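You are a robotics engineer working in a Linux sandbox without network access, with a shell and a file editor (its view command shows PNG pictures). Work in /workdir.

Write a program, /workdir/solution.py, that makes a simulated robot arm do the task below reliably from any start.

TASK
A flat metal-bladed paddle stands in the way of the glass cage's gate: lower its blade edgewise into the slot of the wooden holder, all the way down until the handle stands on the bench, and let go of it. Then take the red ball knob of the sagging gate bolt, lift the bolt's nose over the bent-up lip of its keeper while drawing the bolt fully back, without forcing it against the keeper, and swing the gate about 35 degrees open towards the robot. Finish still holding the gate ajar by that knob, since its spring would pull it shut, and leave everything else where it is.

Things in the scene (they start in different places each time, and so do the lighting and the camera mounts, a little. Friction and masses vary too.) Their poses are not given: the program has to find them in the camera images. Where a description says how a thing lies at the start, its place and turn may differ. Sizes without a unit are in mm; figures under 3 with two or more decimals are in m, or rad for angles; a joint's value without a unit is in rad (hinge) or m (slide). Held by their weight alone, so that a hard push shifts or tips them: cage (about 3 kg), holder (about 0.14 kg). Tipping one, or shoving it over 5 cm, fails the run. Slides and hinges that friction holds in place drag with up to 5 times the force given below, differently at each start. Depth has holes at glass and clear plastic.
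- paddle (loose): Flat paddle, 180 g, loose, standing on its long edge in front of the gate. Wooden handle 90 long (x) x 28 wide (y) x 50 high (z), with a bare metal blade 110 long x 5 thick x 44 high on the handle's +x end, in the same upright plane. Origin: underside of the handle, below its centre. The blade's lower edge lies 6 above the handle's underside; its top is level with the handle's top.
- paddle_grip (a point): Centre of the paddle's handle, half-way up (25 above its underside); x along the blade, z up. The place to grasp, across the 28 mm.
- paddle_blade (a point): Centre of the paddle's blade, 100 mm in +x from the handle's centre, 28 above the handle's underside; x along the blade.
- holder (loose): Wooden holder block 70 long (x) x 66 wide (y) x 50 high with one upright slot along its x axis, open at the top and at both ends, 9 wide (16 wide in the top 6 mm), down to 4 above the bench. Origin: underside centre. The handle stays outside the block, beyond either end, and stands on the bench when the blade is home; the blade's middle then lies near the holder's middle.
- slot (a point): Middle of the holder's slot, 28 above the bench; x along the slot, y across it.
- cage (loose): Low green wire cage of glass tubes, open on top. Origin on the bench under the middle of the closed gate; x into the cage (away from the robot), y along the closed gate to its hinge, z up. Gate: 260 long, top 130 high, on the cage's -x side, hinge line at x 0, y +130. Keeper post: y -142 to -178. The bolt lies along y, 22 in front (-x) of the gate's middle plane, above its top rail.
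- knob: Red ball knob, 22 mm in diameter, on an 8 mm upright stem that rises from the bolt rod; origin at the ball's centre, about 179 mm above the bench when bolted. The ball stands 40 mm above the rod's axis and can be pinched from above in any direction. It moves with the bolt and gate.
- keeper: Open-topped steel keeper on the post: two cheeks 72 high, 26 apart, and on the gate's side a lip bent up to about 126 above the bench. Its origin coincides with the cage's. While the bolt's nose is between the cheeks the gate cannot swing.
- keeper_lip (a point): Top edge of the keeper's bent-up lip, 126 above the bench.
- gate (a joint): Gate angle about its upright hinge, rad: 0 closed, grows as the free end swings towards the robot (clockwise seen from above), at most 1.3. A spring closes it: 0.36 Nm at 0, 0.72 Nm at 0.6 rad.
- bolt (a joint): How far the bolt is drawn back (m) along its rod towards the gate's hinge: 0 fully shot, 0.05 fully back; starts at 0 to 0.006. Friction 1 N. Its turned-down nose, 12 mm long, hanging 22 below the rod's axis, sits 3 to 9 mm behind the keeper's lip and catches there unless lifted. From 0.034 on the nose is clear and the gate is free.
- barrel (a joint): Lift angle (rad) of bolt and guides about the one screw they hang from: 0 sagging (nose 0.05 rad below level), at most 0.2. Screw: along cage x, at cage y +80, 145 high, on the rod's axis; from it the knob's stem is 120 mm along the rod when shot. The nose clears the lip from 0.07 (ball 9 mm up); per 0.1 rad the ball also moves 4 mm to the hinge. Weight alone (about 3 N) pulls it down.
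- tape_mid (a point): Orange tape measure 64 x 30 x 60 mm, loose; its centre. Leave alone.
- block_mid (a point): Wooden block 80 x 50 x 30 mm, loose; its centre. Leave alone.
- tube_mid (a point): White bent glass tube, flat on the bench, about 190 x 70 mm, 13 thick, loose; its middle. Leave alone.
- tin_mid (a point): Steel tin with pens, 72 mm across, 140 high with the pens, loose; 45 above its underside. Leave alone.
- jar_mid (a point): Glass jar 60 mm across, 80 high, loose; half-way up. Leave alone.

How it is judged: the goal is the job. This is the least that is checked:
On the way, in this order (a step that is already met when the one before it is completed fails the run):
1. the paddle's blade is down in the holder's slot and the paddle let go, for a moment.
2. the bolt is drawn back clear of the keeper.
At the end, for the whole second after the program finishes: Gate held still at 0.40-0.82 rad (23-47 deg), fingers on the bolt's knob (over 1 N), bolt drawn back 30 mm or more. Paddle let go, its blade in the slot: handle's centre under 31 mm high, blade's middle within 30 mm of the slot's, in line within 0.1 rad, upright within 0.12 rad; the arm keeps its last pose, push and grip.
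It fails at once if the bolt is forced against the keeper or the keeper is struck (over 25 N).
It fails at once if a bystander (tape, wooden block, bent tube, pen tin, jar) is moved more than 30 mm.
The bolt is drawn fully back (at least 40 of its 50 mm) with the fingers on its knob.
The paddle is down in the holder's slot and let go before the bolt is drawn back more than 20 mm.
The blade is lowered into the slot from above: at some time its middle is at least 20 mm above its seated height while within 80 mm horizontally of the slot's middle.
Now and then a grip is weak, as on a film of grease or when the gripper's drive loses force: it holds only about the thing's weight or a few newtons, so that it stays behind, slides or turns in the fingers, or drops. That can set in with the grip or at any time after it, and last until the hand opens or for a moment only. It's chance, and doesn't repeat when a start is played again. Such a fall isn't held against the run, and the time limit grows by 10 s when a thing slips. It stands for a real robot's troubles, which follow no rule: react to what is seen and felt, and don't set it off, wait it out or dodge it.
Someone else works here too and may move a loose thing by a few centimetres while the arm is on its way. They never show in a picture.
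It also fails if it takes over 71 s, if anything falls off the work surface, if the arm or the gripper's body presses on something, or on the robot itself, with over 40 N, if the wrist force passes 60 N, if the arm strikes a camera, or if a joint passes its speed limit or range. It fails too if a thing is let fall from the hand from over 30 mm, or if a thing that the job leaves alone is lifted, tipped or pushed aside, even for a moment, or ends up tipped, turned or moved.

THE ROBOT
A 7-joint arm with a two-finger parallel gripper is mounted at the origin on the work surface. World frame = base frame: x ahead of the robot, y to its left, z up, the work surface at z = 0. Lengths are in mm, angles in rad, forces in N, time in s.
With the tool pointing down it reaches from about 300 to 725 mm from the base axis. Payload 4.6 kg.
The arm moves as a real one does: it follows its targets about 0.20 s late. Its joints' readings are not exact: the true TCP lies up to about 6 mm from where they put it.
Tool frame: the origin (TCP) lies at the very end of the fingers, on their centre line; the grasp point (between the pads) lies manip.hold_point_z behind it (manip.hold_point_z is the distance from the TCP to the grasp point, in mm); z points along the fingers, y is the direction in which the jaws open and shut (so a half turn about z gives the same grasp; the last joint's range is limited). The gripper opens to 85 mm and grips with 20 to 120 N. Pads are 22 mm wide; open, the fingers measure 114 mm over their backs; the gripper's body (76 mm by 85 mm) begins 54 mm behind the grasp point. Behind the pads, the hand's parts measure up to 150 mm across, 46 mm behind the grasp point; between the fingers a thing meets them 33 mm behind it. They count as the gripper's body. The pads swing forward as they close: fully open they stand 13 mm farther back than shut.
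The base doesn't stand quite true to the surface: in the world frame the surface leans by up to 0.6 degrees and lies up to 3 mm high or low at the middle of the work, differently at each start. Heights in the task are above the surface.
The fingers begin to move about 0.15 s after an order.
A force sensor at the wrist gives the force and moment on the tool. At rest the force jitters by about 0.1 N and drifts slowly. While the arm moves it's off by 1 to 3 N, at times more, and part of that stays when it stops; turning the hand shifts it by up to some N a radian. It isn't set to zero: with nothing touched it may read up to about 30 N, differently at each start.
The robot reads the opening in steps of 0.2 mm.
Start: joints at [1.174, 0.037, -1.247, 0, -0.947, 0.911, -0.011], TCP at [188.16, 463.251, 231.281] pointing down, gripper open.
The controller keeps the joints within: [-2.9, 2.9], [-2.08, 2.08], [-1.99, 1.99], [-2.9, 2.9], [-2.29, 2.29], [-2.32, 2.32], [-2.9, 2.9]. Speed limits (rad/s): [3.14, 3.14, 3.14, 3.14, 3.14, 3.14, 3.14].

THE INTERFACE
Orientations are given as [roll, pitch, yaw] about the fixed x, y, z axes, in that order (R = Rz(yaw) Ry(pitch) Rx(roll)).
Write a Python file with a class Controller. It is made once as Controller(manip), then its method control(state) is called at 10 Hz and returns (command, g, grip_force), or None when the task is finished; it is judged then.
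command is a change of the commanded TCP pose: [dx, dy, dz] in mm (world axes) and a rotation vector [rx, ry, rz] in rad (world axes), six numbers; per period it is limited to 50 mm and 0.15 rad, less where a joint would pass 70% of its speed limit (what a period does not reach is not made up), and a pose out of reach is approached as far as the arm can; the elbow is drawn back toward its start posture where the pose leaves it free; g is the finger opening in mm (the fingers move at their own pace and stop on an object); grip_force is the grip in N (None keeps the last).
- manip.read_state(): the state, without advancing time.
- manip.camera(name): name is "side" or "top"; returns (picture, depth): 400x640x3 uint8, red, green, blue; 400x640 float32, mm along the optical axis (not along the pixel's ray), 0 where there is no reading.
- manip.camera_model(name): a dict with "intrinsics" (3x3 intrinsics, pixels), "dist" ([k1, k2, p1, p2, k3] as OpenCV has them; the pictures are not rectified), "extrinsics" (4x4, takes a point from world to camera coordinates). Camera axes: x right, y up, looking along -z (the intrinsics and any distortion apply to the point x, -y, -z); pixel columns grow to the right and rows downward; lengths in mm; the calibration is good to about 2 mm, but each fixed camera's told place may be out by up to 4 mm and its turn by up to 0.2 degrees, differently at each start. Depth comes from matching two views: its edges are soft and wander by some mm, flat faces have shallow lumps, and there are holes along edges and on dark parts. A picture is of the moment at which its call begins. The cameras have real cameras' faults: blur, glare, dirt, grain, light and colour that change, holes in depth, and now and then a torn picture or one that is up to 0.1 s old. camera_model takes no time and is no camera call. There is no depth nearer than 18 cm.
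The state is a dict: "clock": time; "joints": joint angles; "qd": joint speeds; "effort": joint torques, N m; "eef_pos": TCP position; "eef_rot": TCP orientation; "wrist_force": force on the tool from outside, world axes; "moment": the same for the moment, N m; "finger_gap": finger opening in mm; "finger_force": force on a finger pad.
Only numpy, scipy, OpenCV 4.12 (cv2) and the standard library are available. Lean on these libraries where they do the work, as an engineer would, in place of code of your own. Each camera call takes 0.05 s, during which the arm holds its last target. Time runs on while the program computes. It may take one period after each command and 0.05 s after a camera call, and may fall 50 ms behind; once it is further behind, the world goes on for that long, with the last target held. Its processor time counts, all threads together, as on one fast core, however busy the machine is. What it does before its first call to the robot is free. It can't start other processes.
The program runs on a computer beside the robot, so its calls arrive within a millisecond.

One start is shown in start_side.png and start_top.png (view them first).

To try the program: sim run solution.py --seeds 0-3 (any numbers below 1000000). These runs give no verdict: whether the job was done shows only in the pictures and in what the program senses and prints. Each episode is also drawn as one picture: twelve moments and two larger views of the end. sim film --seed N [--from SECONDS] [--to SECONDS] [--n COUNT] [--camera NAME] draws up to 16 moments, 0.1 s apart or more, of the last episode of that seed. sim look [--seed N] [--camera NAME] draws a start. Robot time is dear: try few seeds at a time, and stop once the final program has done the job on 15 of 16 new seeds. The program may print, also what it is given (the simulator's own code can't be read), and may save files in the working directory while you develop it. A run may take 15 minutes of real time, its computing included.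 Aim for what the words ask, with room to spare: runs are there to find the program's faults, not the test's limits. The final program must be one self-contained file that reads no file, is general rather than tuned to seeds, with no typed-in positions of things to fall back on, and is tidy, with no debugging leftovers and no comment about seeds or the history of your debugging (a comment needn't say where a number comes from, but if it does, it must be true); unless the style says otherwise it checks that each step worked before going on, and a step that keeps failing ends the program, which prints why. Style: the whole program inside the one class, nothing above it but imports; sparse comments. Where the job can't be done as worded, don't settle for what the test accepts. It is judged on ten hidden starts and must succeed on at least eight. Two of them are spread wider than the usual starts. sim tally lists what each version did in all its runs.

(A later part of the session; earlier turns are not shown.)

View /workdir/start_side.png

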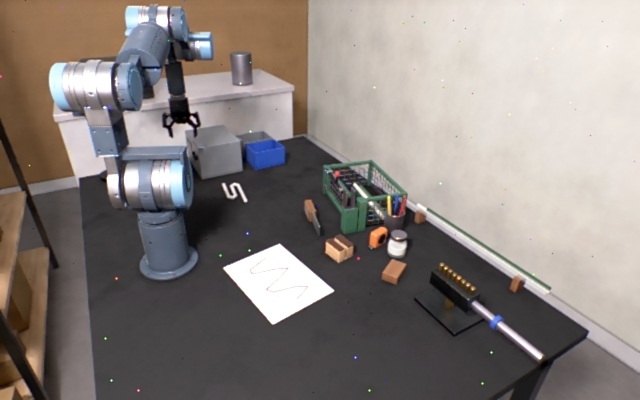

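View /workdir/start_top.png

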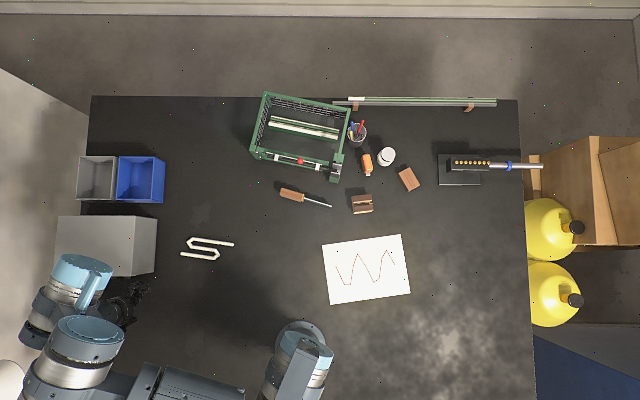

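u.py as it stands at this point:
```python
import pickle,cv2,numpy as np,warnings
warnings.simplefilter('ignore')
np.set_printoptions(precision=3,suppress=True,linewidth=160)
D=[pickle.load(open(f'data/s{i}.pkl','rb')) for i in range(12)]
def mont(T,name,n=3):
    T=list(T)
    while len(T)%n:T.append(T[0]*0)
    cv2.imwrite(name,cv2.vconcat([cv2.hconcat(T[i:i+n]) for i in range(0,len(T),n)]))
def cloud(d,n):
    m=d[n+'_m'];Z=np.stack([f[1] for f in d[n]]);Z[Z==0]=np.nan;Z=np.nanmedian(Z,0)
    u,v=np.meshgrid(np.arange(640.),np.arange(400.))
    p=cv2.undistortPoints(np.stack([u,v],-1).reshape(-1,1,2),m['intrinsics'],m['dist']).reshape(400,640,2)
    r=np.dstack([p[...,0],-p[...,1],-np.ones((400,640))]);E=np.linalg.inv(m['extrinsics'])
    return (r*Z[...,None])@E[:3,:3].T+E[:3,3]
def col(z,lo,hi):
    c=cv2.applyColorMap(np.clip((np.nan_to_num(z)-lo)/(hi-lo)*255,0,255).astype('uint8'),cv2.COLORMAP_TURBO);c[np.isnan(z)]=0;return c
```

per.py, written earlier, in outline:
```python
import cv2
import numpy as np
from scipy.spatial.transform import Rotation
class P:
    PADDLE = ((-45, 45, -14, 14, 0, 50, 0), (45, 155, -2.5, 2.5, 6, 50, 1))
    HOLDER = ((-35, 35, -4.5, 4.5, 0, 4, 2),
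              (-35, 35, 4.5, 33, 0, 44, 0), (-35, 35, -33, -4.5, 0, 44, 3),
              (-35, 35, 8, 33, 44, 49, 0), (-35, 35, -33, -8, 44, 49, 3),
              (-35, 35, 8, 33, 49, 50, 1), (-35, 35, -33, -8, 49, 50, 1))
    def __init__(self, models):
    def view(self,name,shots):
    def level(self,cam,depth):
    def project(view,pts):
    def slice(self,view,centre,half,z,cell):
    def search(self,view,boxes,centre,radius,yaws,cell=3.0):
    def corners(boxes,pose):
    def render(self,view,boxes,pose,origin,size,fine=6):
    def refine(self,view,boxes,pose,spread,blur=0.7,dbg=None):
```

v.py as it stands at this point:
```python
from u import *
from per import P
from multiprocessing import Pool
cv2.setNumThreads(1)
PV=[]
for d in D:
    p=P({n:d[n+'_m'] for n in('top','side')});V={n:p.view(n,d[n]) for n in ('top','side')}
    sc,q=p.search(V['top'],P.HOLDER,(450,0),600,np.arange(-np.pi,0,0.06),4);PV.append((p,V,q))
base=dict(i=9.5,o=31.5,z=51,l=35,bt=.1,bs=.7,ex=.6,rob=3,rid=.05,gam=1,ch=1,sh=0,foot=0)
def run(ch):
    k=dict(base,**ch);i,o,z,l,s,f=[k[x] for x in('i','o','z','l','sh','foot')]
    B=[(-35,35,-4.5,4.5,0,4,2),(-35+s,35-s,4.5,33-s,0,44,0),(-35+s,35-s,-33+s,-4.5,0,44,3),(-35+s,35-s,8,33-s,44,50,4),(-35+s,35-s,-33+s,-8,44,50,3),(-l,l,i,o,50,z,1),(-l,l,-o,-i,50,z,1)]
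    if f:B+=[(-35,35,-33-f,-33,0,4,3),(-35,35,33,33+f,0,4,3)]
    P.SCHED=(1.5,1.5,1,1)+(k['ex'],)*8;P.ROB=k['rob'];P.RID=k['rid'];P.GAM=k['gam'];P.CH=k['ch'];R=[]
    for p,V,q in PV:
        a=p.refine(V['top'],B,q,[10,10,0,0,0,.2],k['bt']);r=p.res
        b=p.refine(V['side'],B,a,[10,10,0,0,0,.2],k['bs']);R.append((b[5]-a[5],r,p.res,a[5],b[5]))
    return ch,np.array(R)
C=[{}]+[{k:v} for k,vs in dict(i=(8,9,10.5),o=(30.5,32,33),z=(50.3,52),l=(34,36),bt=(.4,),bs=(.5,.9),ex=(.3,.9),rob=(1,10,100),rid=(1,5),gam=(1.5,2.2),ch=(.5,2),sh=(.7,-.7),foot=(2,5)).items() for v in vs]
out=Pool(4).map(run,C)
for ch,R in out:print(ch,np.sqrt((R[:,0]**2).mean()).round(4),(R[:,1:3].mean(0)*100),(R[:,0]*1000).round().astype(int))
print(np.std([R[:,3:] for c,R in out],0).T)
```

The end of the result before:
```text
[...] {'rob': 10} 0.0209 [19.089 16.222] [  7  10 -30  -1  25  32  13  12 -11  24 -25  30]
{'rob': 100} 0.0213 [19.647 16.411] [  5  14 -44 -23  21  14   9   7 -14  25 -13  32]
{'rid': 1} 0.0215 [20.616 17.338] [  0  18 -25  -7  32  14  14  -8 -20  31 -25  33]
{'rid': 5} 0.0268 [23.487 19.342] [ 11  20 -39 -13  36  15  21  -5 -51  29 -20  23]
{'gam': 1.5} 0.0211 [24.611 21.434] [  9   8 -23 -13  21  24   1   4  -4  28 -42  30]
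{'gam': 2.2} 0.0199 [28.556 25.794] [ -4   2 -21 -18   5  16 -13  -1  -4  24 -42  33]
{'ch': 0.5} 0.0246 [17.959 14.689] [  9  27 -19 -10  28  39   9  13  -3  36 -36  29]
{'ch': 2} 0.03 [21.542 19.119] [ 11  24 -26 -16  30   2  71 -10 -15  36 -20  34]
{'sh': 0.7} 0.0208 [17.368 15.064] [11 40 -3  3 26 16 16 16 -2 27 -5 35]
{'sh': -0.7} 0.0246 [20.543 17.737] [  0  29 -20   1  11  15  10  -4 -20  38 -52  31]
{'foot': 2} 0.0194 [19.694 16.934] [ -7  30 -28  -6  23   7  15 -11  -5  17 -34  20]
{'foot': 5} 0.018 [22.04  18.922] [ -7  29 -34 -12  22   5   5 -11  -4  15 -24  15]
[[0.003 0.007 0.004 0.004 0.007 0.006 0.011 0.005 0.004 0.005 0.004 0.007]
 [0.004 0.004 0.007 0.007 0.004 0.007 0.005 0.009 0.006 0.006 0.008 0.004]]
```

```bash
cd /workdir; cat > v.py <<'E'
from u import *
from per import P
from scipy.spatial.transform import Rotation as R
B=[(-8,8,-130,130,118,130,0),(192,204,-165,155,118,130,0),(0,200,143,155,118,130,0),(0,200,-166,-154,118,130,0)]
A=[];Hh=[]
for d in D:
    p=P({n:d[n+'_m'] for n in('top','side')});v=p.view('top',d['top'])
    sc,q=p.search(v,B,(500,0),500,np.arange(-np.pi/2,np.pi/2,0.04),5)
    sc,a=p.search(v,B,q[:2],150,q[5]+np.arange(-.05,.05,0.005),2)
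    X,Y=np.meshgrid(np.arange(-80,240,.5),np.arange(200,-200,-.5))
    uv=p.project(v,R.from_euler('xyz',a[3:]).apply(np.dstack([X,Y,X*0+130]).reshape(-1,3))+a[:3]).reshape(*X.shape,2).astype('f4')
    im=v['pics'].mean(0).astype('f4')
    A.append(cv2.remap(im,uv,None,cv2.INTER_CUBIC));Hh.append(cv2.remap(v['height'],uv,None,cv2.INTER_LINEAR))
    u,w=p.project(v,R.from_euler('xyz',a[3:]).apply([-22,-39,179])+a[:3])[0].round().astype(int)
    sl=np.s_[w-8:w+9,u-8:u+9];red=cv2.GaussianBlur(im[sl]@np.float32([1,-.5,-.5]),(0,0),.7);wt=np.clip(red/red.max()-.3,0,.4)
    r=(v['rays'][sl]*wt[...,None]).sum((0,1))/wt.sum();k=v['eye']+r*(179-v['eye'][2])/r[2]
    print(round(sc,2),a[[0,1,5]],R.from_euler('xyz',a[3:]).inv().apply(k-a[:3]),red.max(),np.nanmedian(v['height'][sl][wt>.39]))
a=np.mean(A,0).clip(0,255).astype('uint8')[...,::-1].copy();b=col(np.nanmean(Hh,0),60,190)
for i in(a,b):i[::20,::20]=(255,0,255);i[400,:]=255;i[:,160]=255
mont([cv2.resize(i,None,fx=1.5,fy=1.5) for i in (a,b)],'a.png',2)
E
OMP_NUM_THREADS=1 python3 v.py
```

View /workdir/a.png

```text
0.51 [619.894 161.115  -0.306] [-27.493 -37.279 179.   ] 106.34198 186.33665
0.54 [589.835 253.234   0.009] [-25.417 -34.542 179.   ] 124.09849 185.8862
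0.5 [589.726  43.439   0.079] [-26.022 -36.831 179.   ] 125.14185 184.8376
0.47 [609.621 205.936   0.539] [-28.894 -33.665 179.   ] 127.68178 186.29211
0.48 [586.327 250.413   0.324] [-25.985 -32.244 179.   ] 127.75518 183.63492
0.5 [546.354 258.337   0.359] [-27.409 -35.601 179.   ] 90.71611 185.58171
0.49 [529.944  74.063   0.104] [-27.529 -36.534 179.   ] 132.26387 184.59972
0.48 [583.701 270.402   0.059] [-29.336 -38.226 179.   ] 135.6976 184.43126
0.45 [597.386 185.633   0.324] [-28.544 -39.195 179.   ] 141.9429 185.28564
0.47 [634.646 162.341   0.394] [-26.384 -37.859 179.   ] 89.36162 182.5159
0.48 [651.878 113.212  -0.096] [-26.123 -31.844 179.   ] 131.1741 184.44545
0.51 [594.058 246.103   0.124] [-27.791 -37.428 179.   ] 58.571465 184.35802
```

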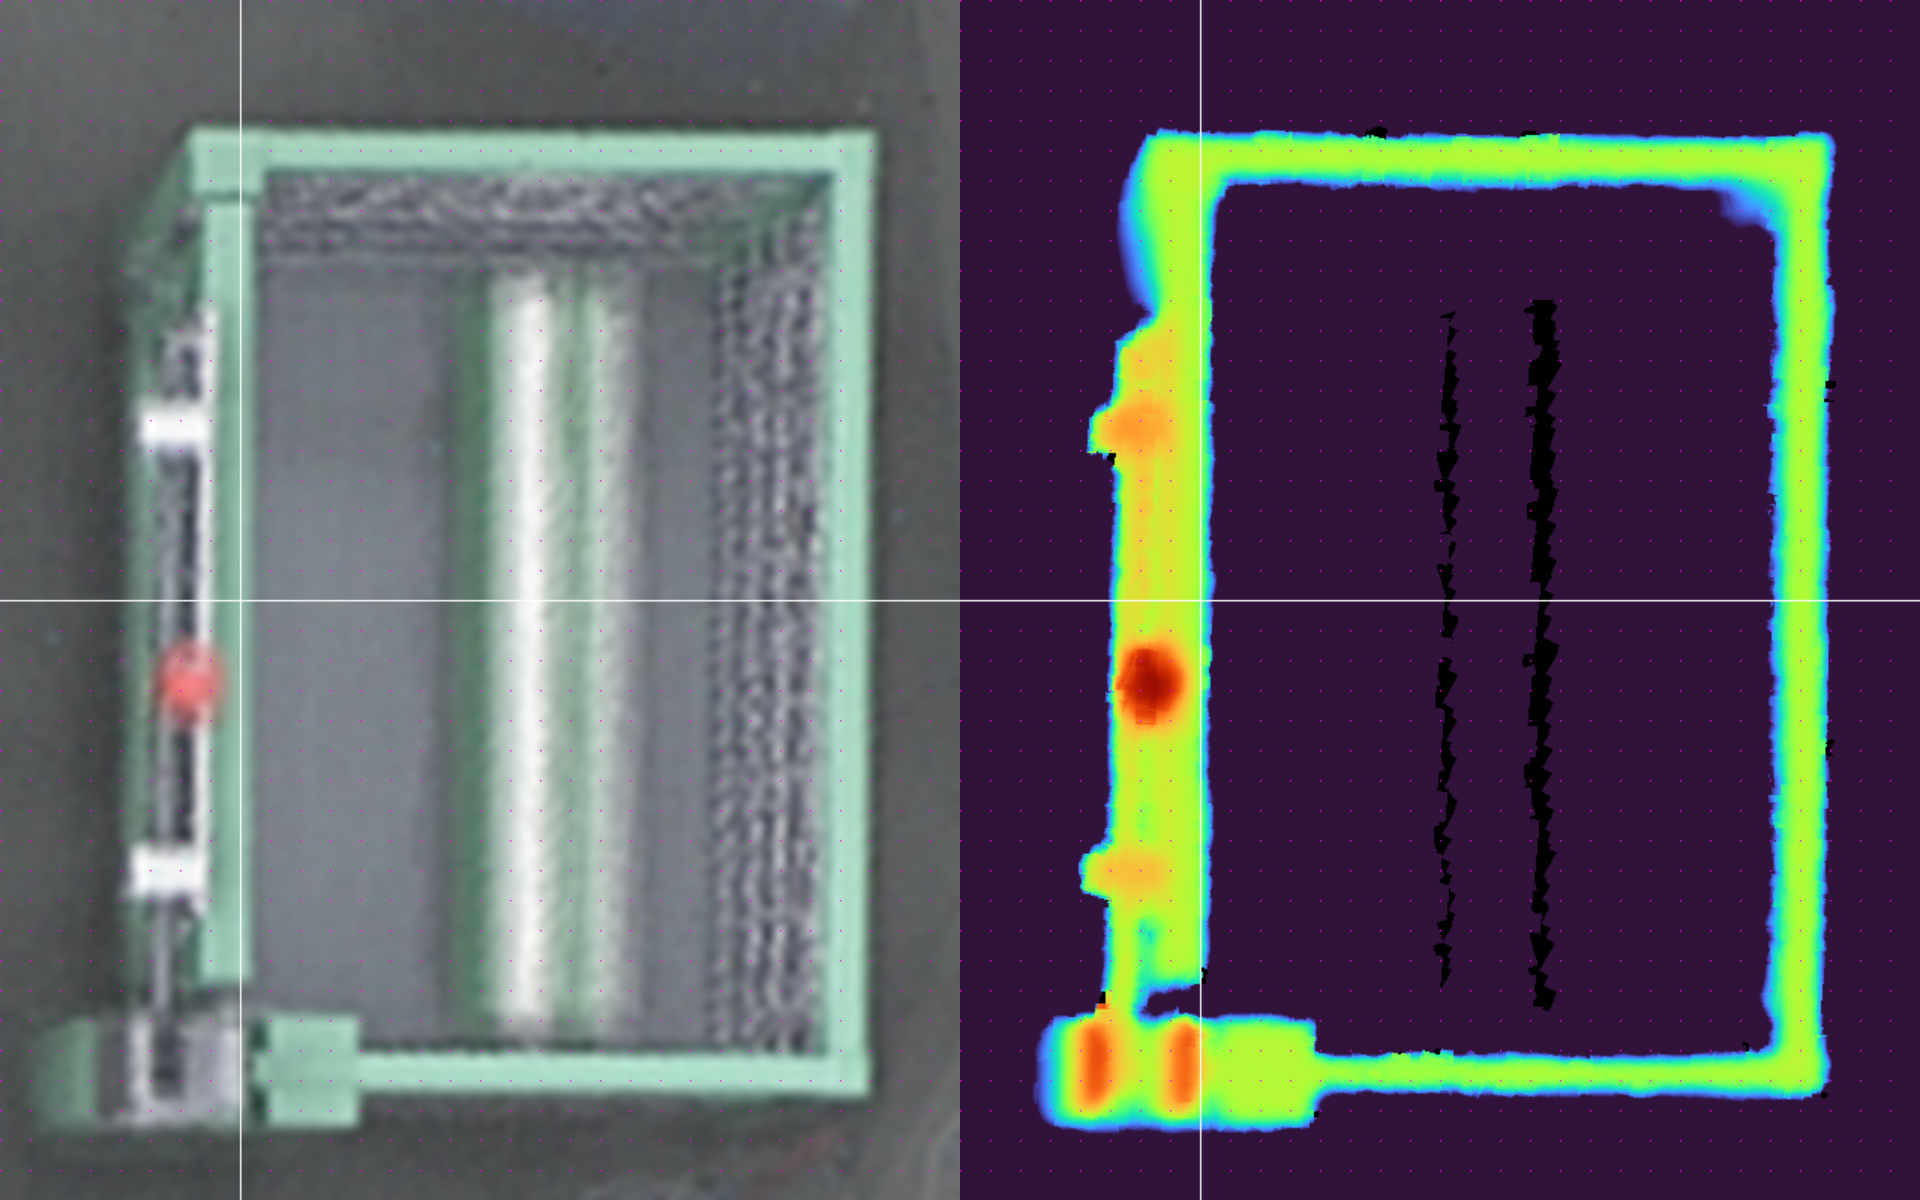

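```bash
cd /workdir; cat > solution.py <<'E'
import cv2
import numpy as np
from scipy.ndimage import zoom
from scipy.spatial.transform import Rotation


class Controller:
    """Stows the paddle in its holder, then unbolts the gate and holds it ajar.

    A pose is [x, y, height above the bench, roll, pitch, yaw]. The steps are
    generators that yield one command per control period.
    """

    class Failed(Exception):
        pass

    # Shapes are lists of boxes: x range, y range, z range, material.
    PADDLE = ((-45, 38, -14, 14, 0, 50, 0), (38, 45, -14.5, 14.5, 0, 50.5, 1),
              (45, 155, -2.5, 2.5, 6, 50, 2))
    HOLDER = ((-35, 35, -4.5, 4.5, 0, 4, 0),
              (-34.5, 34.5, 4.5, 32.5, 0, 44, 1), (-34.5, 34.5, -32.5, -4.5, 0, 44, 2),
              (-34.5, 34.5, 8, 32.5, 44, 50, 3), (-34.5, 34.5, -32.5, -8, 44, 50, 4),
              (-35, 35, 8, 32.5, 50, 51, 5), (-35, 35, -32.5, -8, 50, 51, 5))
    # Plans are the height and the rectangles of a thing's top faces.
    PADDLE_PLAN = (50, ((-45, 45, -14, 14), (45, 155, -2.5, 2.5)))
    HOLDER_PLAN = (50, ((-35, 35, 8, 33), (-35, 35, -33, -8)))
    CAGE_PLAN = (130, ((-27, 8, -125, 90), (201, 213, -166, 154),
                       (-10, 213, 141, 154), (14, 213, -166, -154)))
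    FACES = ((0, 1, 3, 2), (4, 5, 7, 6), (0, 1, 5, 4), (2, 3, 7, 6), (0, 2, 6, 4), (1, 3, 7, 5))
    ON_BENCH = (10, 10, 0, 0, 0, 0.2)

    PERIOD = 0.1
    UP = np.array([0.0, 0.0, 1.0])
    GRASP = np.array([12.0, 0.0, 13.0])
    HINGE = np.array([0.0, 130.0, 0.0])

    def __init__(self, manip):
        cv2.setNumThreads(1)
        self.manip = manip
        self.cameras = {name: self.calibrate(name) for name in ("top", "side")}
        self.opening, self.grip = 85.0, 40.0
        self.steps = self.run()

    def control(self, state):
        self.state = state
        try:
            return next(self.steps), float(self.opening), float(self.grip)
        except StopIteration:
            return None
        except self.Failed as reason:
            print("Stopped:", reason)
            return None

    # ---- Geometry

    @staticmethod
    def turn(vector, yaw):
        c, s = np.cos(yaw), np.sin(yaw)
        return np.asarray(vector, float) @ np.array([[c, s, 0], [-s, c, 0], [0, 0, 1]])

    @staticmethod
    def nearest(angle, reference, period=2 * np.pi):
        return angle - period * np.round((angle - reference) / period)

    @staticmethod
    def place(points, pose):
        return Rotation.from_euler("xyz", pose[3:]).apply(points) + pose[:3]

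    def corners(self, boxes, pose):
        return self.place([(x, y, z) for b in boxes
                           for x in b[0:2] for y in b[2:4] for z in b[4:6]], pose)

    def ball(self, bolt, barrel, gate=0.0):
        """The knob's centre in the cage's frame."""
        c, s = np.cos(barrel - 0.05), np.sin(barrel - 0.05)
        shut = np.array([-22, 80 - (120 - bolt) * c + 40 * s, 145 + (120 - bolt) * s + 40 * c])
        return self.HINGE + self.turn(shut - self.HINGE, -gate)

    def bench(self, point):
        return np.mean([c["bench"] for c in self.cameras.values()], 0) @ [point[0], point[1], 1]

    # ---- Vision

    def calibrate(self, name):
        model = self.manip.camera_model(name)
        K, dist = np.array(model["intrinsics"], float), np.array(model["dist"], float)
        mount = np.linalg.inv(model["extrinsics"])
        pixels = np.dstack(np.meshgrid(np.arange(640.0), np.arange(400.0)))
        flat = cv2.undistortPoints(pixels.reshape(-1, 1, 2), K, dist).reshape(400, 640, 2)
        axes = mount[:3, :3] * [1, -1, -1]
        rays = np.dstack([flat, np.ones((400, 640))]) @ axes.T
        return dict(K=K, dist=dist, eye=mount[:3, 3], axes=axes, rays=rays.astype(np.float32),
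                    blur=0.7 if name == "side" else 0.2)

    def look(self, name, count=5):
        return self.merge(name, [self.manip.camera(name) for _ in range(count)])

    def merge(self, name, shots):
        camera = self.cameras[name]
        pictures, depths = map(np.array, zip(*shots))
        valid = (depths > 0).sum(0)
        depth = np.where(2 * valid >= len(shots), depths.sum(0) / np.maximum(valid, 1), np.nan)
        if "bench" not in camera:
            self.level(camera, depth)
        height = camera["eye"][2] + depth * camera["rays"][..., 2]
        return dict(camera, pictures=pictures, depth=depth, height=height.astype(np.float32))

    def level(self, camera, depth):
        """Re-express a camera so that z is the height above the bench as it sees it."""
        points = (camera["eye"] + camera["rays"][::2, ::2] * depth[::2, ::2, None]).reshape(-1, 3)
        reach = np.hypot(points[:, 0], points[:, 1])
        points = points[(abs(points[:, 2]) < 25) & (points[:, 0] > 200) & (reach < 800)]
        if len(points) < 500:
            raise self.Failed("the bench is not in view")
        terms = np.c_[points[:, :2], np.ones(len(points))]
        keep = np.ones(len(points), bool)
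        for _ in range(5):
            plane = np.linalg.lstsq(terms[keep], points[keep, 2], rcond=None)[0]
            error = points[:, 2] - terms @ plane
            keep = abs(error) < 2.5 * error[keep].std()
        shear = np.eye(3, dtype=np.float32)
        shear[2, :2] = -plane[:2]
        camera.update(bench=plane, eye=shear @ camera["eye"] - plane[2] * self.UP,
                      axes=shear @ camera["axes"], rays=camera["rays"] @ shear.T)

    @staticmethod
    def project(view, points):
        local = (np.reshape(points, (-1, 3)) - view["eye"]) @ np.linalg.inv(view["axes"]).T
        pixels, _ = cv2.projectPoints(local, np.zeros(3), np.zeros(3), view["K"], view["dist"])
        return pixels.reshape(-1, 2)

    def heights_through(self, view, centre, cells, cell, z):
        """Heights of what the camera sees through a level grid at height z."""
        knots = np.linspace(-1, 1, 33) * cells * cell
        x, y = np.meshgrid(centre[0] + knots, centre[1] + knots)
        pixels = self.project(view, np.dstack([x, y, np.full_like(x, z)])).T.reshape(2, 33, 33)
        u, v = (zoom(p, (2 * cells + 1) / 33, np.float32, order=1, mode="nearest") for p in pixels)
        return cv2.remap(view["height"], u, v, cv2.INTER_LINEAR, borderValue=np.nan)

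    def search(self, view, plan, centre, radius, yaws, cell):
        """Best match of a plan in the depth picture: (score up to 1, pose)."""
        top, rects = plan[0], np.array(plan[1], np.float32)
        low, high = rects[:, ::2].min(0), rects[:, 1::2].max(0)
        middle = np.append((low + high) / 2, 0)
        half = int((np.linalg.norm(high - low) / 2 + 15) / cell)
        seen = self.heights_through(view, centre, half + int(radius / cell), cell, top) - top
        evidence = np.nan_to_num(np.interp(seen, [-40, -8, 8, 22], [-1, 1, 1, -0.3]), nan=-0.3)
        evidence = evidence.astype(np.float32)
        line = np.arange(-half, half + 1) * cell
        grid = np.stack(np.meshgrid(line, line, 0), -1)[:, :, 0]
        matches = []
        for yaw in yaws:
            x, y, _ = np.moveaxis(self.turn(grid, -yaw) + middle, -1, 0)
            outside = np.array([np.max([a - x, x - b, c - y, y - d], 0) for a, b, c, d in rects])
            face = np.clip(0.5 - outside / cell, 0, 1)
            rim = (outside.min(0) > 2) & (outside < 13)
            kernel = face / face.sum((1, 2), keepdims=True) - rim / rim.sum((1, 2), keepdims=True)
            scores = cv2.matchTemplate(evidence, np.float32(kernel.mean(0) / 2), cv2.TM_CCORR)
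            _, score, _, at = cv2.minMaxLoc(scores)
            xy = (np.array(at) - len(scores) // 2) * cell + centre[:2] - self.turn(middle, yaw)[:2]
            matches.append((score, np.array([*xy, 0, 0, 0, yaw])))
        return max(matches, key=lambda match: match[0])

    def find(self, view, plan, centre, radius, yaw, swing):
        """Coarse, then fine search within a radius and a swing either side of a yaw."""
        _, pose = self.search(view, plan, centre, radius, yaw + np.arange(-swing, swing, 0.05), 4)
        return self.search(view, plan, pose, 120, pose[5] + np.linspace(-0.05, 0.05, 11), 2)

    def render(self, view, bodies, origin, size, fine=6):
        """Share of each pixel taken by the background and by each kind of face."""
        width, height = size
        labels, count = np.zeros((height * fine, width * fine), np.uint8), 1
        for boxes, pose in bodies:
            pixels = self.project(view, self.corners(boxes, pose)).reshape(-1, 8, 2)
            pixels = np.round(((pixels - origin + 0.5) * fine - 0.5) * 16).astype(np.int32)
            eye = Rotation.from_euler("xyz", pose[3:]).inv().apply(view["eye"] - pose[:3])
            boxes = np.array(boxes)
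            distance = abs(eye - np.clip(eye, boxes[:, 0:6:2], boxes[:, 1:6:2])).sum(1)
            for i in np.argsort(-distance):
                for side, face in enumerate(self.FACES):
                    if (eye[side // 2] > boxes[i, side]) == side % 2:
                        label = count + 3 * int(boxes[i, 6]) + side // 2
                        cv2.fillConvexPoly(labels, pixels[i, list(face)], label, shift=4)
            count += 3 * int(boxes[:, 6].max() + 1)
        bins = (np.arange(height * width).reshape(height, 1, width, 1) * count
                + labels.reshape(height, fine, width, fine))
        shares = np.bincount(bins.ravel(), minlength=height * width * count)
        return shares.reshape(height, width, count).astype(np.float32) / fine ** 2

    def fit(self, view, boxes, guess, spread, under=(), over=()):
        """Fit a shape to the colour picture, solving for its faces' colours as well.

        spread is the doubt in each part of the guess; under and over are other bodies in view.
        """
        pose, spread = guess.copy(), np.array(spread, float)
        free = np.flatnonzero(spread)
        pixels = self.project(view, self.corners(boxes, pose)).astype(int)
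        low, high = np.maximum(pixels.min(0) - 9, 0), np.minimum(pixels.max(0) + 10, [640, 400])
        picture = np.median(view["pictures"][:, low[1]:high[1], low[0]:high[0]], 0)
        picture = np.float32(255 * (picture / max(picture.max(), 1)) ** 1.4)

        def draw(at):
            return self.render(view, [*under, (boxes, at), *over], low, high - low)

        def blur(image, sigma):
            return cv2.GaussianBlur(image, (0, 0), sigma)

        for soft in (1.8, 1.5, 1.2, 1.0, 0.8, 0.6, 0.6, 0.6, 0.6):
            sigma = np.hypot(view["blur"], soft)
            sharp = draw(pose)
            away = cv2.distanceTransform(np.uint8(sharp[..., 0] > 0.7), cv2.DIST_L2, 3)
            clear, used = np.float32(away > 1.5 + soft)[..., None], away < 2.5 + soft
            around = np.dstack([picture * clear, clear])
            around = (blur(around, 1.2) + 1e-3 * blur(around, 5))[used]
            background = around[:, :3] / (around[:, 3:] + 1e-12)
            shares = blur(sharp, sigma)[used].astype(float)
            faces, target = shares[:, 1:], blur(picture, soft)[used] - shares[:, :1] * background
            weight = np.ones((len(faces), 1))
            for _ in range(3):
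                solver = np.linalg.inv(faces.T @ (weight * faces) + 0.1 * np.eye(faces.shape[1]))
                colours = solver @ (faces.T @ (weight * target) + 0.1 * target.sum(0) / faces.sum())
                residual = target - faces @ colours
                error = (residual ** 2).sum(1, keepdims=True)
                variance = 4 * (np.percentile(error, 70) + 1)
                weight = 1 / (1 + error / variance)
            scale, rows = np.sqrt(weight / variance), []
            for step in np.diag([1, 1, 1, 0.015, 0.015, 0.015])[free]:
                change = blur(draw(pose + step) - draw(pose - step), sigma)[used] / (2 * step.max())
                change = change[:, :1] * background + change[:, 1:] @ colours
                rows.append((scale * (change - faces @ (solver @ (faces.T @ (weight * change))))).ravel())
            rows, trust = np.array(rows), spread[free] ** -2
            pose[free] += np.linalg.solve(rows @ rows.T + np.diag(trust),
                                          rows @ (scale * residual).ravel() + trust * (guess - pose)[free])
        return pose

    def find_knob(self, view, guess, radius):
        """Centre of the reddest ball-sized spot near the guess, at the guess's height."""
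        u, v = np.round(self.project(view, guess)[0]).astype(int)
        window = np.s_[max(v - radius, 0):v + radius + 1, max(u - radius, 0):u + radius + 1]
        picture = np.float32(np.median([p[window] for p in view["pictures"]], 0))
        red = picture[..., 0] - picture[..., 1:].max(-1)
        red -= np.median(red)
        _, peak, _, at = cv2.minMaxLoc(cv2.GaussianBlur(red, (0, 0), 1.5))
        if peak < 10:
            return None
        weight = np.clip(red / peak - 0.3, 0, 0.4) * cv2.circle(np.zeros_like(red), at, 5, 1, -1)
        ray = (view["rays"][window] * weight[..., None]).sum((0, 1))
        return view["eye"] + ray * (guess[2] - view["eye"][2]) / ray[2]

    # ---- Motion

    @property
    def tcp(self):
        return np.array(self.state["eef_pos"], float)

    @property
    def force(self):
        return self.state["wrist_force"] - self.zero

    def tare(self):
        self.zero = np.array(self.state["wrist_force"], float)

    def command(self, target, yaw=None):
        yaw = self.yaw if yaw is None else yaw
        change = np.array([*(target - self.target), 0, 0, yaw - self.yaw])
        self.target, self.yaw = np.array(target, float), yaw
        return change

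    def wait(self, seconds):
        for _ in range(round(seconds / self.PERIOD)):
            yield np.zeros(6)

    def move(self, target, yaw=None, speed=300, stop=None):
        """Smooth straight move; returns False if the stop condition cut it short."""
        start, start_yaw = self.target, self.yaw
        swing = 0 if yaw is None else yaw - start_yaw
        length = np.linalg.norm(target - start)
        seconds = max(length / speed, np.sqrt(length / 300), abs(swing) / 0.9, self.PERIOD)
        count = int(np.ceil(seconds / self.PERIOD))
        for share in (1 - np.cos(np.pi * np.arange(1, count + 1) / count)) / 2:
            yield self.command(start + share * (target - start), start_yaw + share * swing)
            if stop and stop():
                yield self.command(self.tcp)
                return False
        return True

    def run(self):
        self.target, self.yaw = self.tcp, float(self.state["eef_rot"][2])
        self.tare()
        top, side = self.look("top"), self.look("side")
        mid = np.array([450.0, 0])
        _, cage = self.find(top, self.CAGE_PLAN, mid, 600, 0, 1.6)
        _, paddle = self.find(top, self.PADDLE_PLAN, mid, 500, 0, np.pi)
        _, holder = self.find(top, self.HOLDER_PLAN, mid, 650, paddle[5], np.pi / 2)
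        paddle = self.fit(top, self.PADDLE, paddle, self.ON_BENCH)
        holder = self.fit(top, self.HOLDER, holder, self.ON_BENCH)
        ps = self.fit(side, self.PADDLE, paddle, self.ON_BENCH)
        hs = self.fit(side, self.HOLDER, holder, self.ON_BENCH)
        knob = self.find_knob(top, self.place(self.ball(3, 0), cage), 10)
        ks = self.find_knob(side, knob, 10)
        print(cage, paddle, ps, holder, hs, knob, ks, sep="\n")
        g = self.place(self.GRASP, 0.65 * paddle + 0.35 * ps)
        g[2] += self.bench(g)
        self.opening = 60
        yield from self.move(np.r_[g[:2], 220], self.nearest(paddle[5], 0.0, np.pi))
        flip = self.yaw - paddle[5]
        yield from self.move(g + 70 * self.UP)
        yield from self.wait(0.4)
        self.look("side"), self.look("top", 2)
        yield from self.move(g, speed=60)
        yield from self.wait(0.3)
        self.opening, self.grip = 0, 80
        yield from self.wait(1.0)
        self.look("side")
        yield from self.move(g + 75 * self.UP, speed=100)
        yield from self.wait(0.5)
        self.look("side")
        goal = 0.65 * holder + 0.35 * hs
        goal[5] = (holder[5] + hs[5]) / 2
        h = self.place(self.GRASP - [100, 0, 0], goal)
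        h[2] += self.bench(h)
        yield from self.move(h + 75 * self.UP, goal[5] + flip)
        yield from self.move(h + 62 * self.UP)
        yield from self.wait(0.5)
        v = self.look("side"); self.look("top", 2)
        want = np.r_[self.place([-100, 0, 62], hs), 0, 0, goal[5]]
        held = self.PADDLE + ((1, 23, 14, 27, 14, 70, 3), (1, 23, -27, -14, 14, 70, 3))
        p = self.fit(v, held, want, (5, 5, 2, 0, 0.05, 0.007), under=[(self.HOLDER, hs)])
        e = self.place([100, 0, 6], p) - hs[:3]
        print("held", p - want, self.turn(e, -goal[5]))
        e[2] = 0
        h -= e
        yield from self.move(h + 58 * self.UP)
        yield from self.wait(0.5)
        self.look("side")
        self.tare()
        while self.force[2] < 5 and self.target[2] > h[2] - 10:
            yield self.command(self.target - 1.5 * self.UP)
        yield self.command(self.tcp)
        print("down", self.tcp - h)
        yield from self.wait(0.5)
        self.look("side")
        if self.tcp[2] - h[2] > 10:
            return
        self.opening = 55
        yield from self.wait(0.7)
        yield from self.move(np.r_[h[:2], 240])
        k = 0.65 * knob + 0.35 * ks
        k[2] += self.bench(k) - 15
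        self.look("side"), self.look("top", 2)
        yield from self.move(np.r_[k[:2], 240], self.nearest(cage[5] + np.pi / 2, self.yaw, np.pi))
        yield from self.wait(0.4)
        self.look("side"), self.look("top", 2)
        yield from self.move(k, speed=60)
        yield from self.wait(0.5)
        self.tare()
        X, Y = self.turn([1, 0, 0], cage[5]), self.turn([0, 1, 0], cage[5])
        self.grip = 20
        for i in range(28):
            self.opening = max(45 - 1.5 * i, 0)
            f = self.force @ X
            yield self.command(self.target + X * np.clip(0.1 * (f - np.clip(f, -1, 1)), -2, 2))
        self.grip, self.opening = 60, 0
        yield from self.wait(0.5)
        base = self.target - self.turn(self.ball(3, 0), cage[5])
        yield from self.move(base + self.turn(self.ball(3, 0.13), cage[5]), speed=15)
        yield from self.wait(0.4)
        s = 3
        while s < 60 and self.force @ Y > -10:
            s += 1.2
            yield self.command(base + self.turn(self.ball(s, 0.13), cage[5]))
        yield self.command(self.tcp - Y)
        print("drawn", s)
        yield from self.wait(0.5)
        base = self.target - self.turn(self.ball(49.5, 0.13), cage[5])
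        y0 = self.yaw
        for a in np.linspace(0, 0.61, 30):
            yield self.command(base + self.turn(self.ball(49.5, 0.13, a), cage[5]), y0 - a)
        yield from self.wait(0.6)
        self.look("side"), self.look("top", 2)
E
cat > wrap.txt <<'E'

import pickle, sys, builtins
np.set_printoptions(precision=3, suppress=True, linewidth=170)
Base = Controller
class Controller(Base):
    def __init__(s, m):
        s.log, s.shots = [], []
        outer = s
        class M:
            hold_point_z = m.hold_point_z
            camera_model = staticmethod(m.camera_model)
            read_state = staticmethod(m.read_state)
            @staticmethod
            def camera(n):
                r = m.camera(n); outer.shots[-1]['shots'].append(r); return r
        s.models = {n: m.camera_model(n) for n in ('top', 'side')}
        s.key = int(abs(s.models['top']['extrinsics'][0][3]) * 1e4)
        print('KEY', s.key)
        super().__init__(M)
    def look(s, name, *a, **k):
        s.shots.append(dict(name=name, state=s.state, shots=[]))
        return super().look(name, *a, **k)
    def control(s, st):
        try:
            r = super().control(st)
        except Exception:
            import traceback; print(traceback.format_exc()); r = None
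        g, names = s.steps, []
        while g is not None and hasattr(g, 'gi_code'):
            names.append(g.gi_code.co_name); g = g.gi_yieldfrom
        s.log.append(dict(st, target=s.target.copy(), yaw=s.yaw, zero=getattr(s,'zero',0), opening=s.opening, where='/'.join(names[1:])))
        if r is None:
            pickle.dump(dict(log=s.log, shots=s.shots, models=s.models), open('/workdir/data/r%d.pkl' % s.key, 'wb'))
        return r
E
cat > go.sh <<'E'
#!/bin/bash
cd /workdir; sed 's/^\( *\)#D /\1/' ${2:-solution.py} | cat - wrap.txt > dev.py; sim run dev.py --seeds $1 > out.txt 2>&1; cat out.txt
awk '/^seed/{s=$2;sub(":","",s)} /KEY/{print s,$2}' out.txt | while read s k; do [ -f data/r$k.pkl ] && mv data/r$k.pkl data/e$s.pkl; done; true
E
cat > lg.py <<'E'
import pickle,sys,numpy as np
np.set_printoptions(precision=1,suppress=True,linewidth=200,floatmode='fixed',sign=' ')
L=pickle.load(open(f'data/e{sys.argv[1]}.pkl','rb'))['log'];a,b=map(float,sys.argv[2:4]);n=int(sys.argv[4]) if len(sys.argv)>4 else 1
for l in L[::n]:
    if a<=l['clock']<=b:print('%.2f'%l['clock'],l['eef_pos'],l['target']-l['eef_pos'],'F',l['wrist_force']-l['zero'],'M',((l['moment']-L[0]['moment'])*1000).astype(int),'g%.1f/%.0f f%.1f j7 %.2f'%(l['finger_gap'],l['opening'],l['finger_force'],l['joints'][6]),l['where'])
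E
chmod +x go.sh; time ./go.sh 0; python3 lg.py 0 0 60
```

```text
seed 0: stopped at 8.96 s: the arm or the gripper's body pressed on something with over 40 N (gripper body on bolt_c1) (8.96 s, 0.59 s of it while the program computed)
  peaks (forces smoothed over 0.04 s; joint_speed as a share of its limit): {'wrist_N': 23.75, 'joint_speed': 0.36}
  printed:
    KEY 746413
    [614.19 163.3    0.     0.     0.    -0.31]
    [515.405 220.36    0.      0.      0.     -1.735]
    [509.786 216.589   0.      0.      0.     -1.757]
    [ 520.244 -302.459    0.       0.       0.      -1.96 ]
    [ 517.372 -303.548    0.       0.       0.      -1.957]
    [582.437 133.467 179.102]
    [580.507 133.268 179.102]
seed 0 drawn, picture: /workdir/pics/film_13_0.png
1 run

real	0m18.249s
user	0m0.030s
sys	0m0.021s
Traceback (most recent call last):
  File "/workdir/lg.py", line 3, in <module>
    L=pickle.load(open(f'data/e{sys.argv[1]}.pkl','rb'))['log'];a,b=map(float,sys.argv[2:4]);n=int(sys.argv[4]) if len(sys.argv)>4 else 1
                  ~~~~^^^^^^^^^^^^^^^^^^^^^^^^^^^^^^^^^
FileNotFoundError: [Errno 2] No such file or directory: 'data/e0.pkl'
```

```bash
cd /workdir; ls pics; sim film --seed 0 --from 6.5 --to 8.96 --n 6 --camera side
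```

View /workdir/pics/film_13_0.png

```text
film_13_0.png
look_2.png
picture: /workdir/pics/part_0_0.png
```

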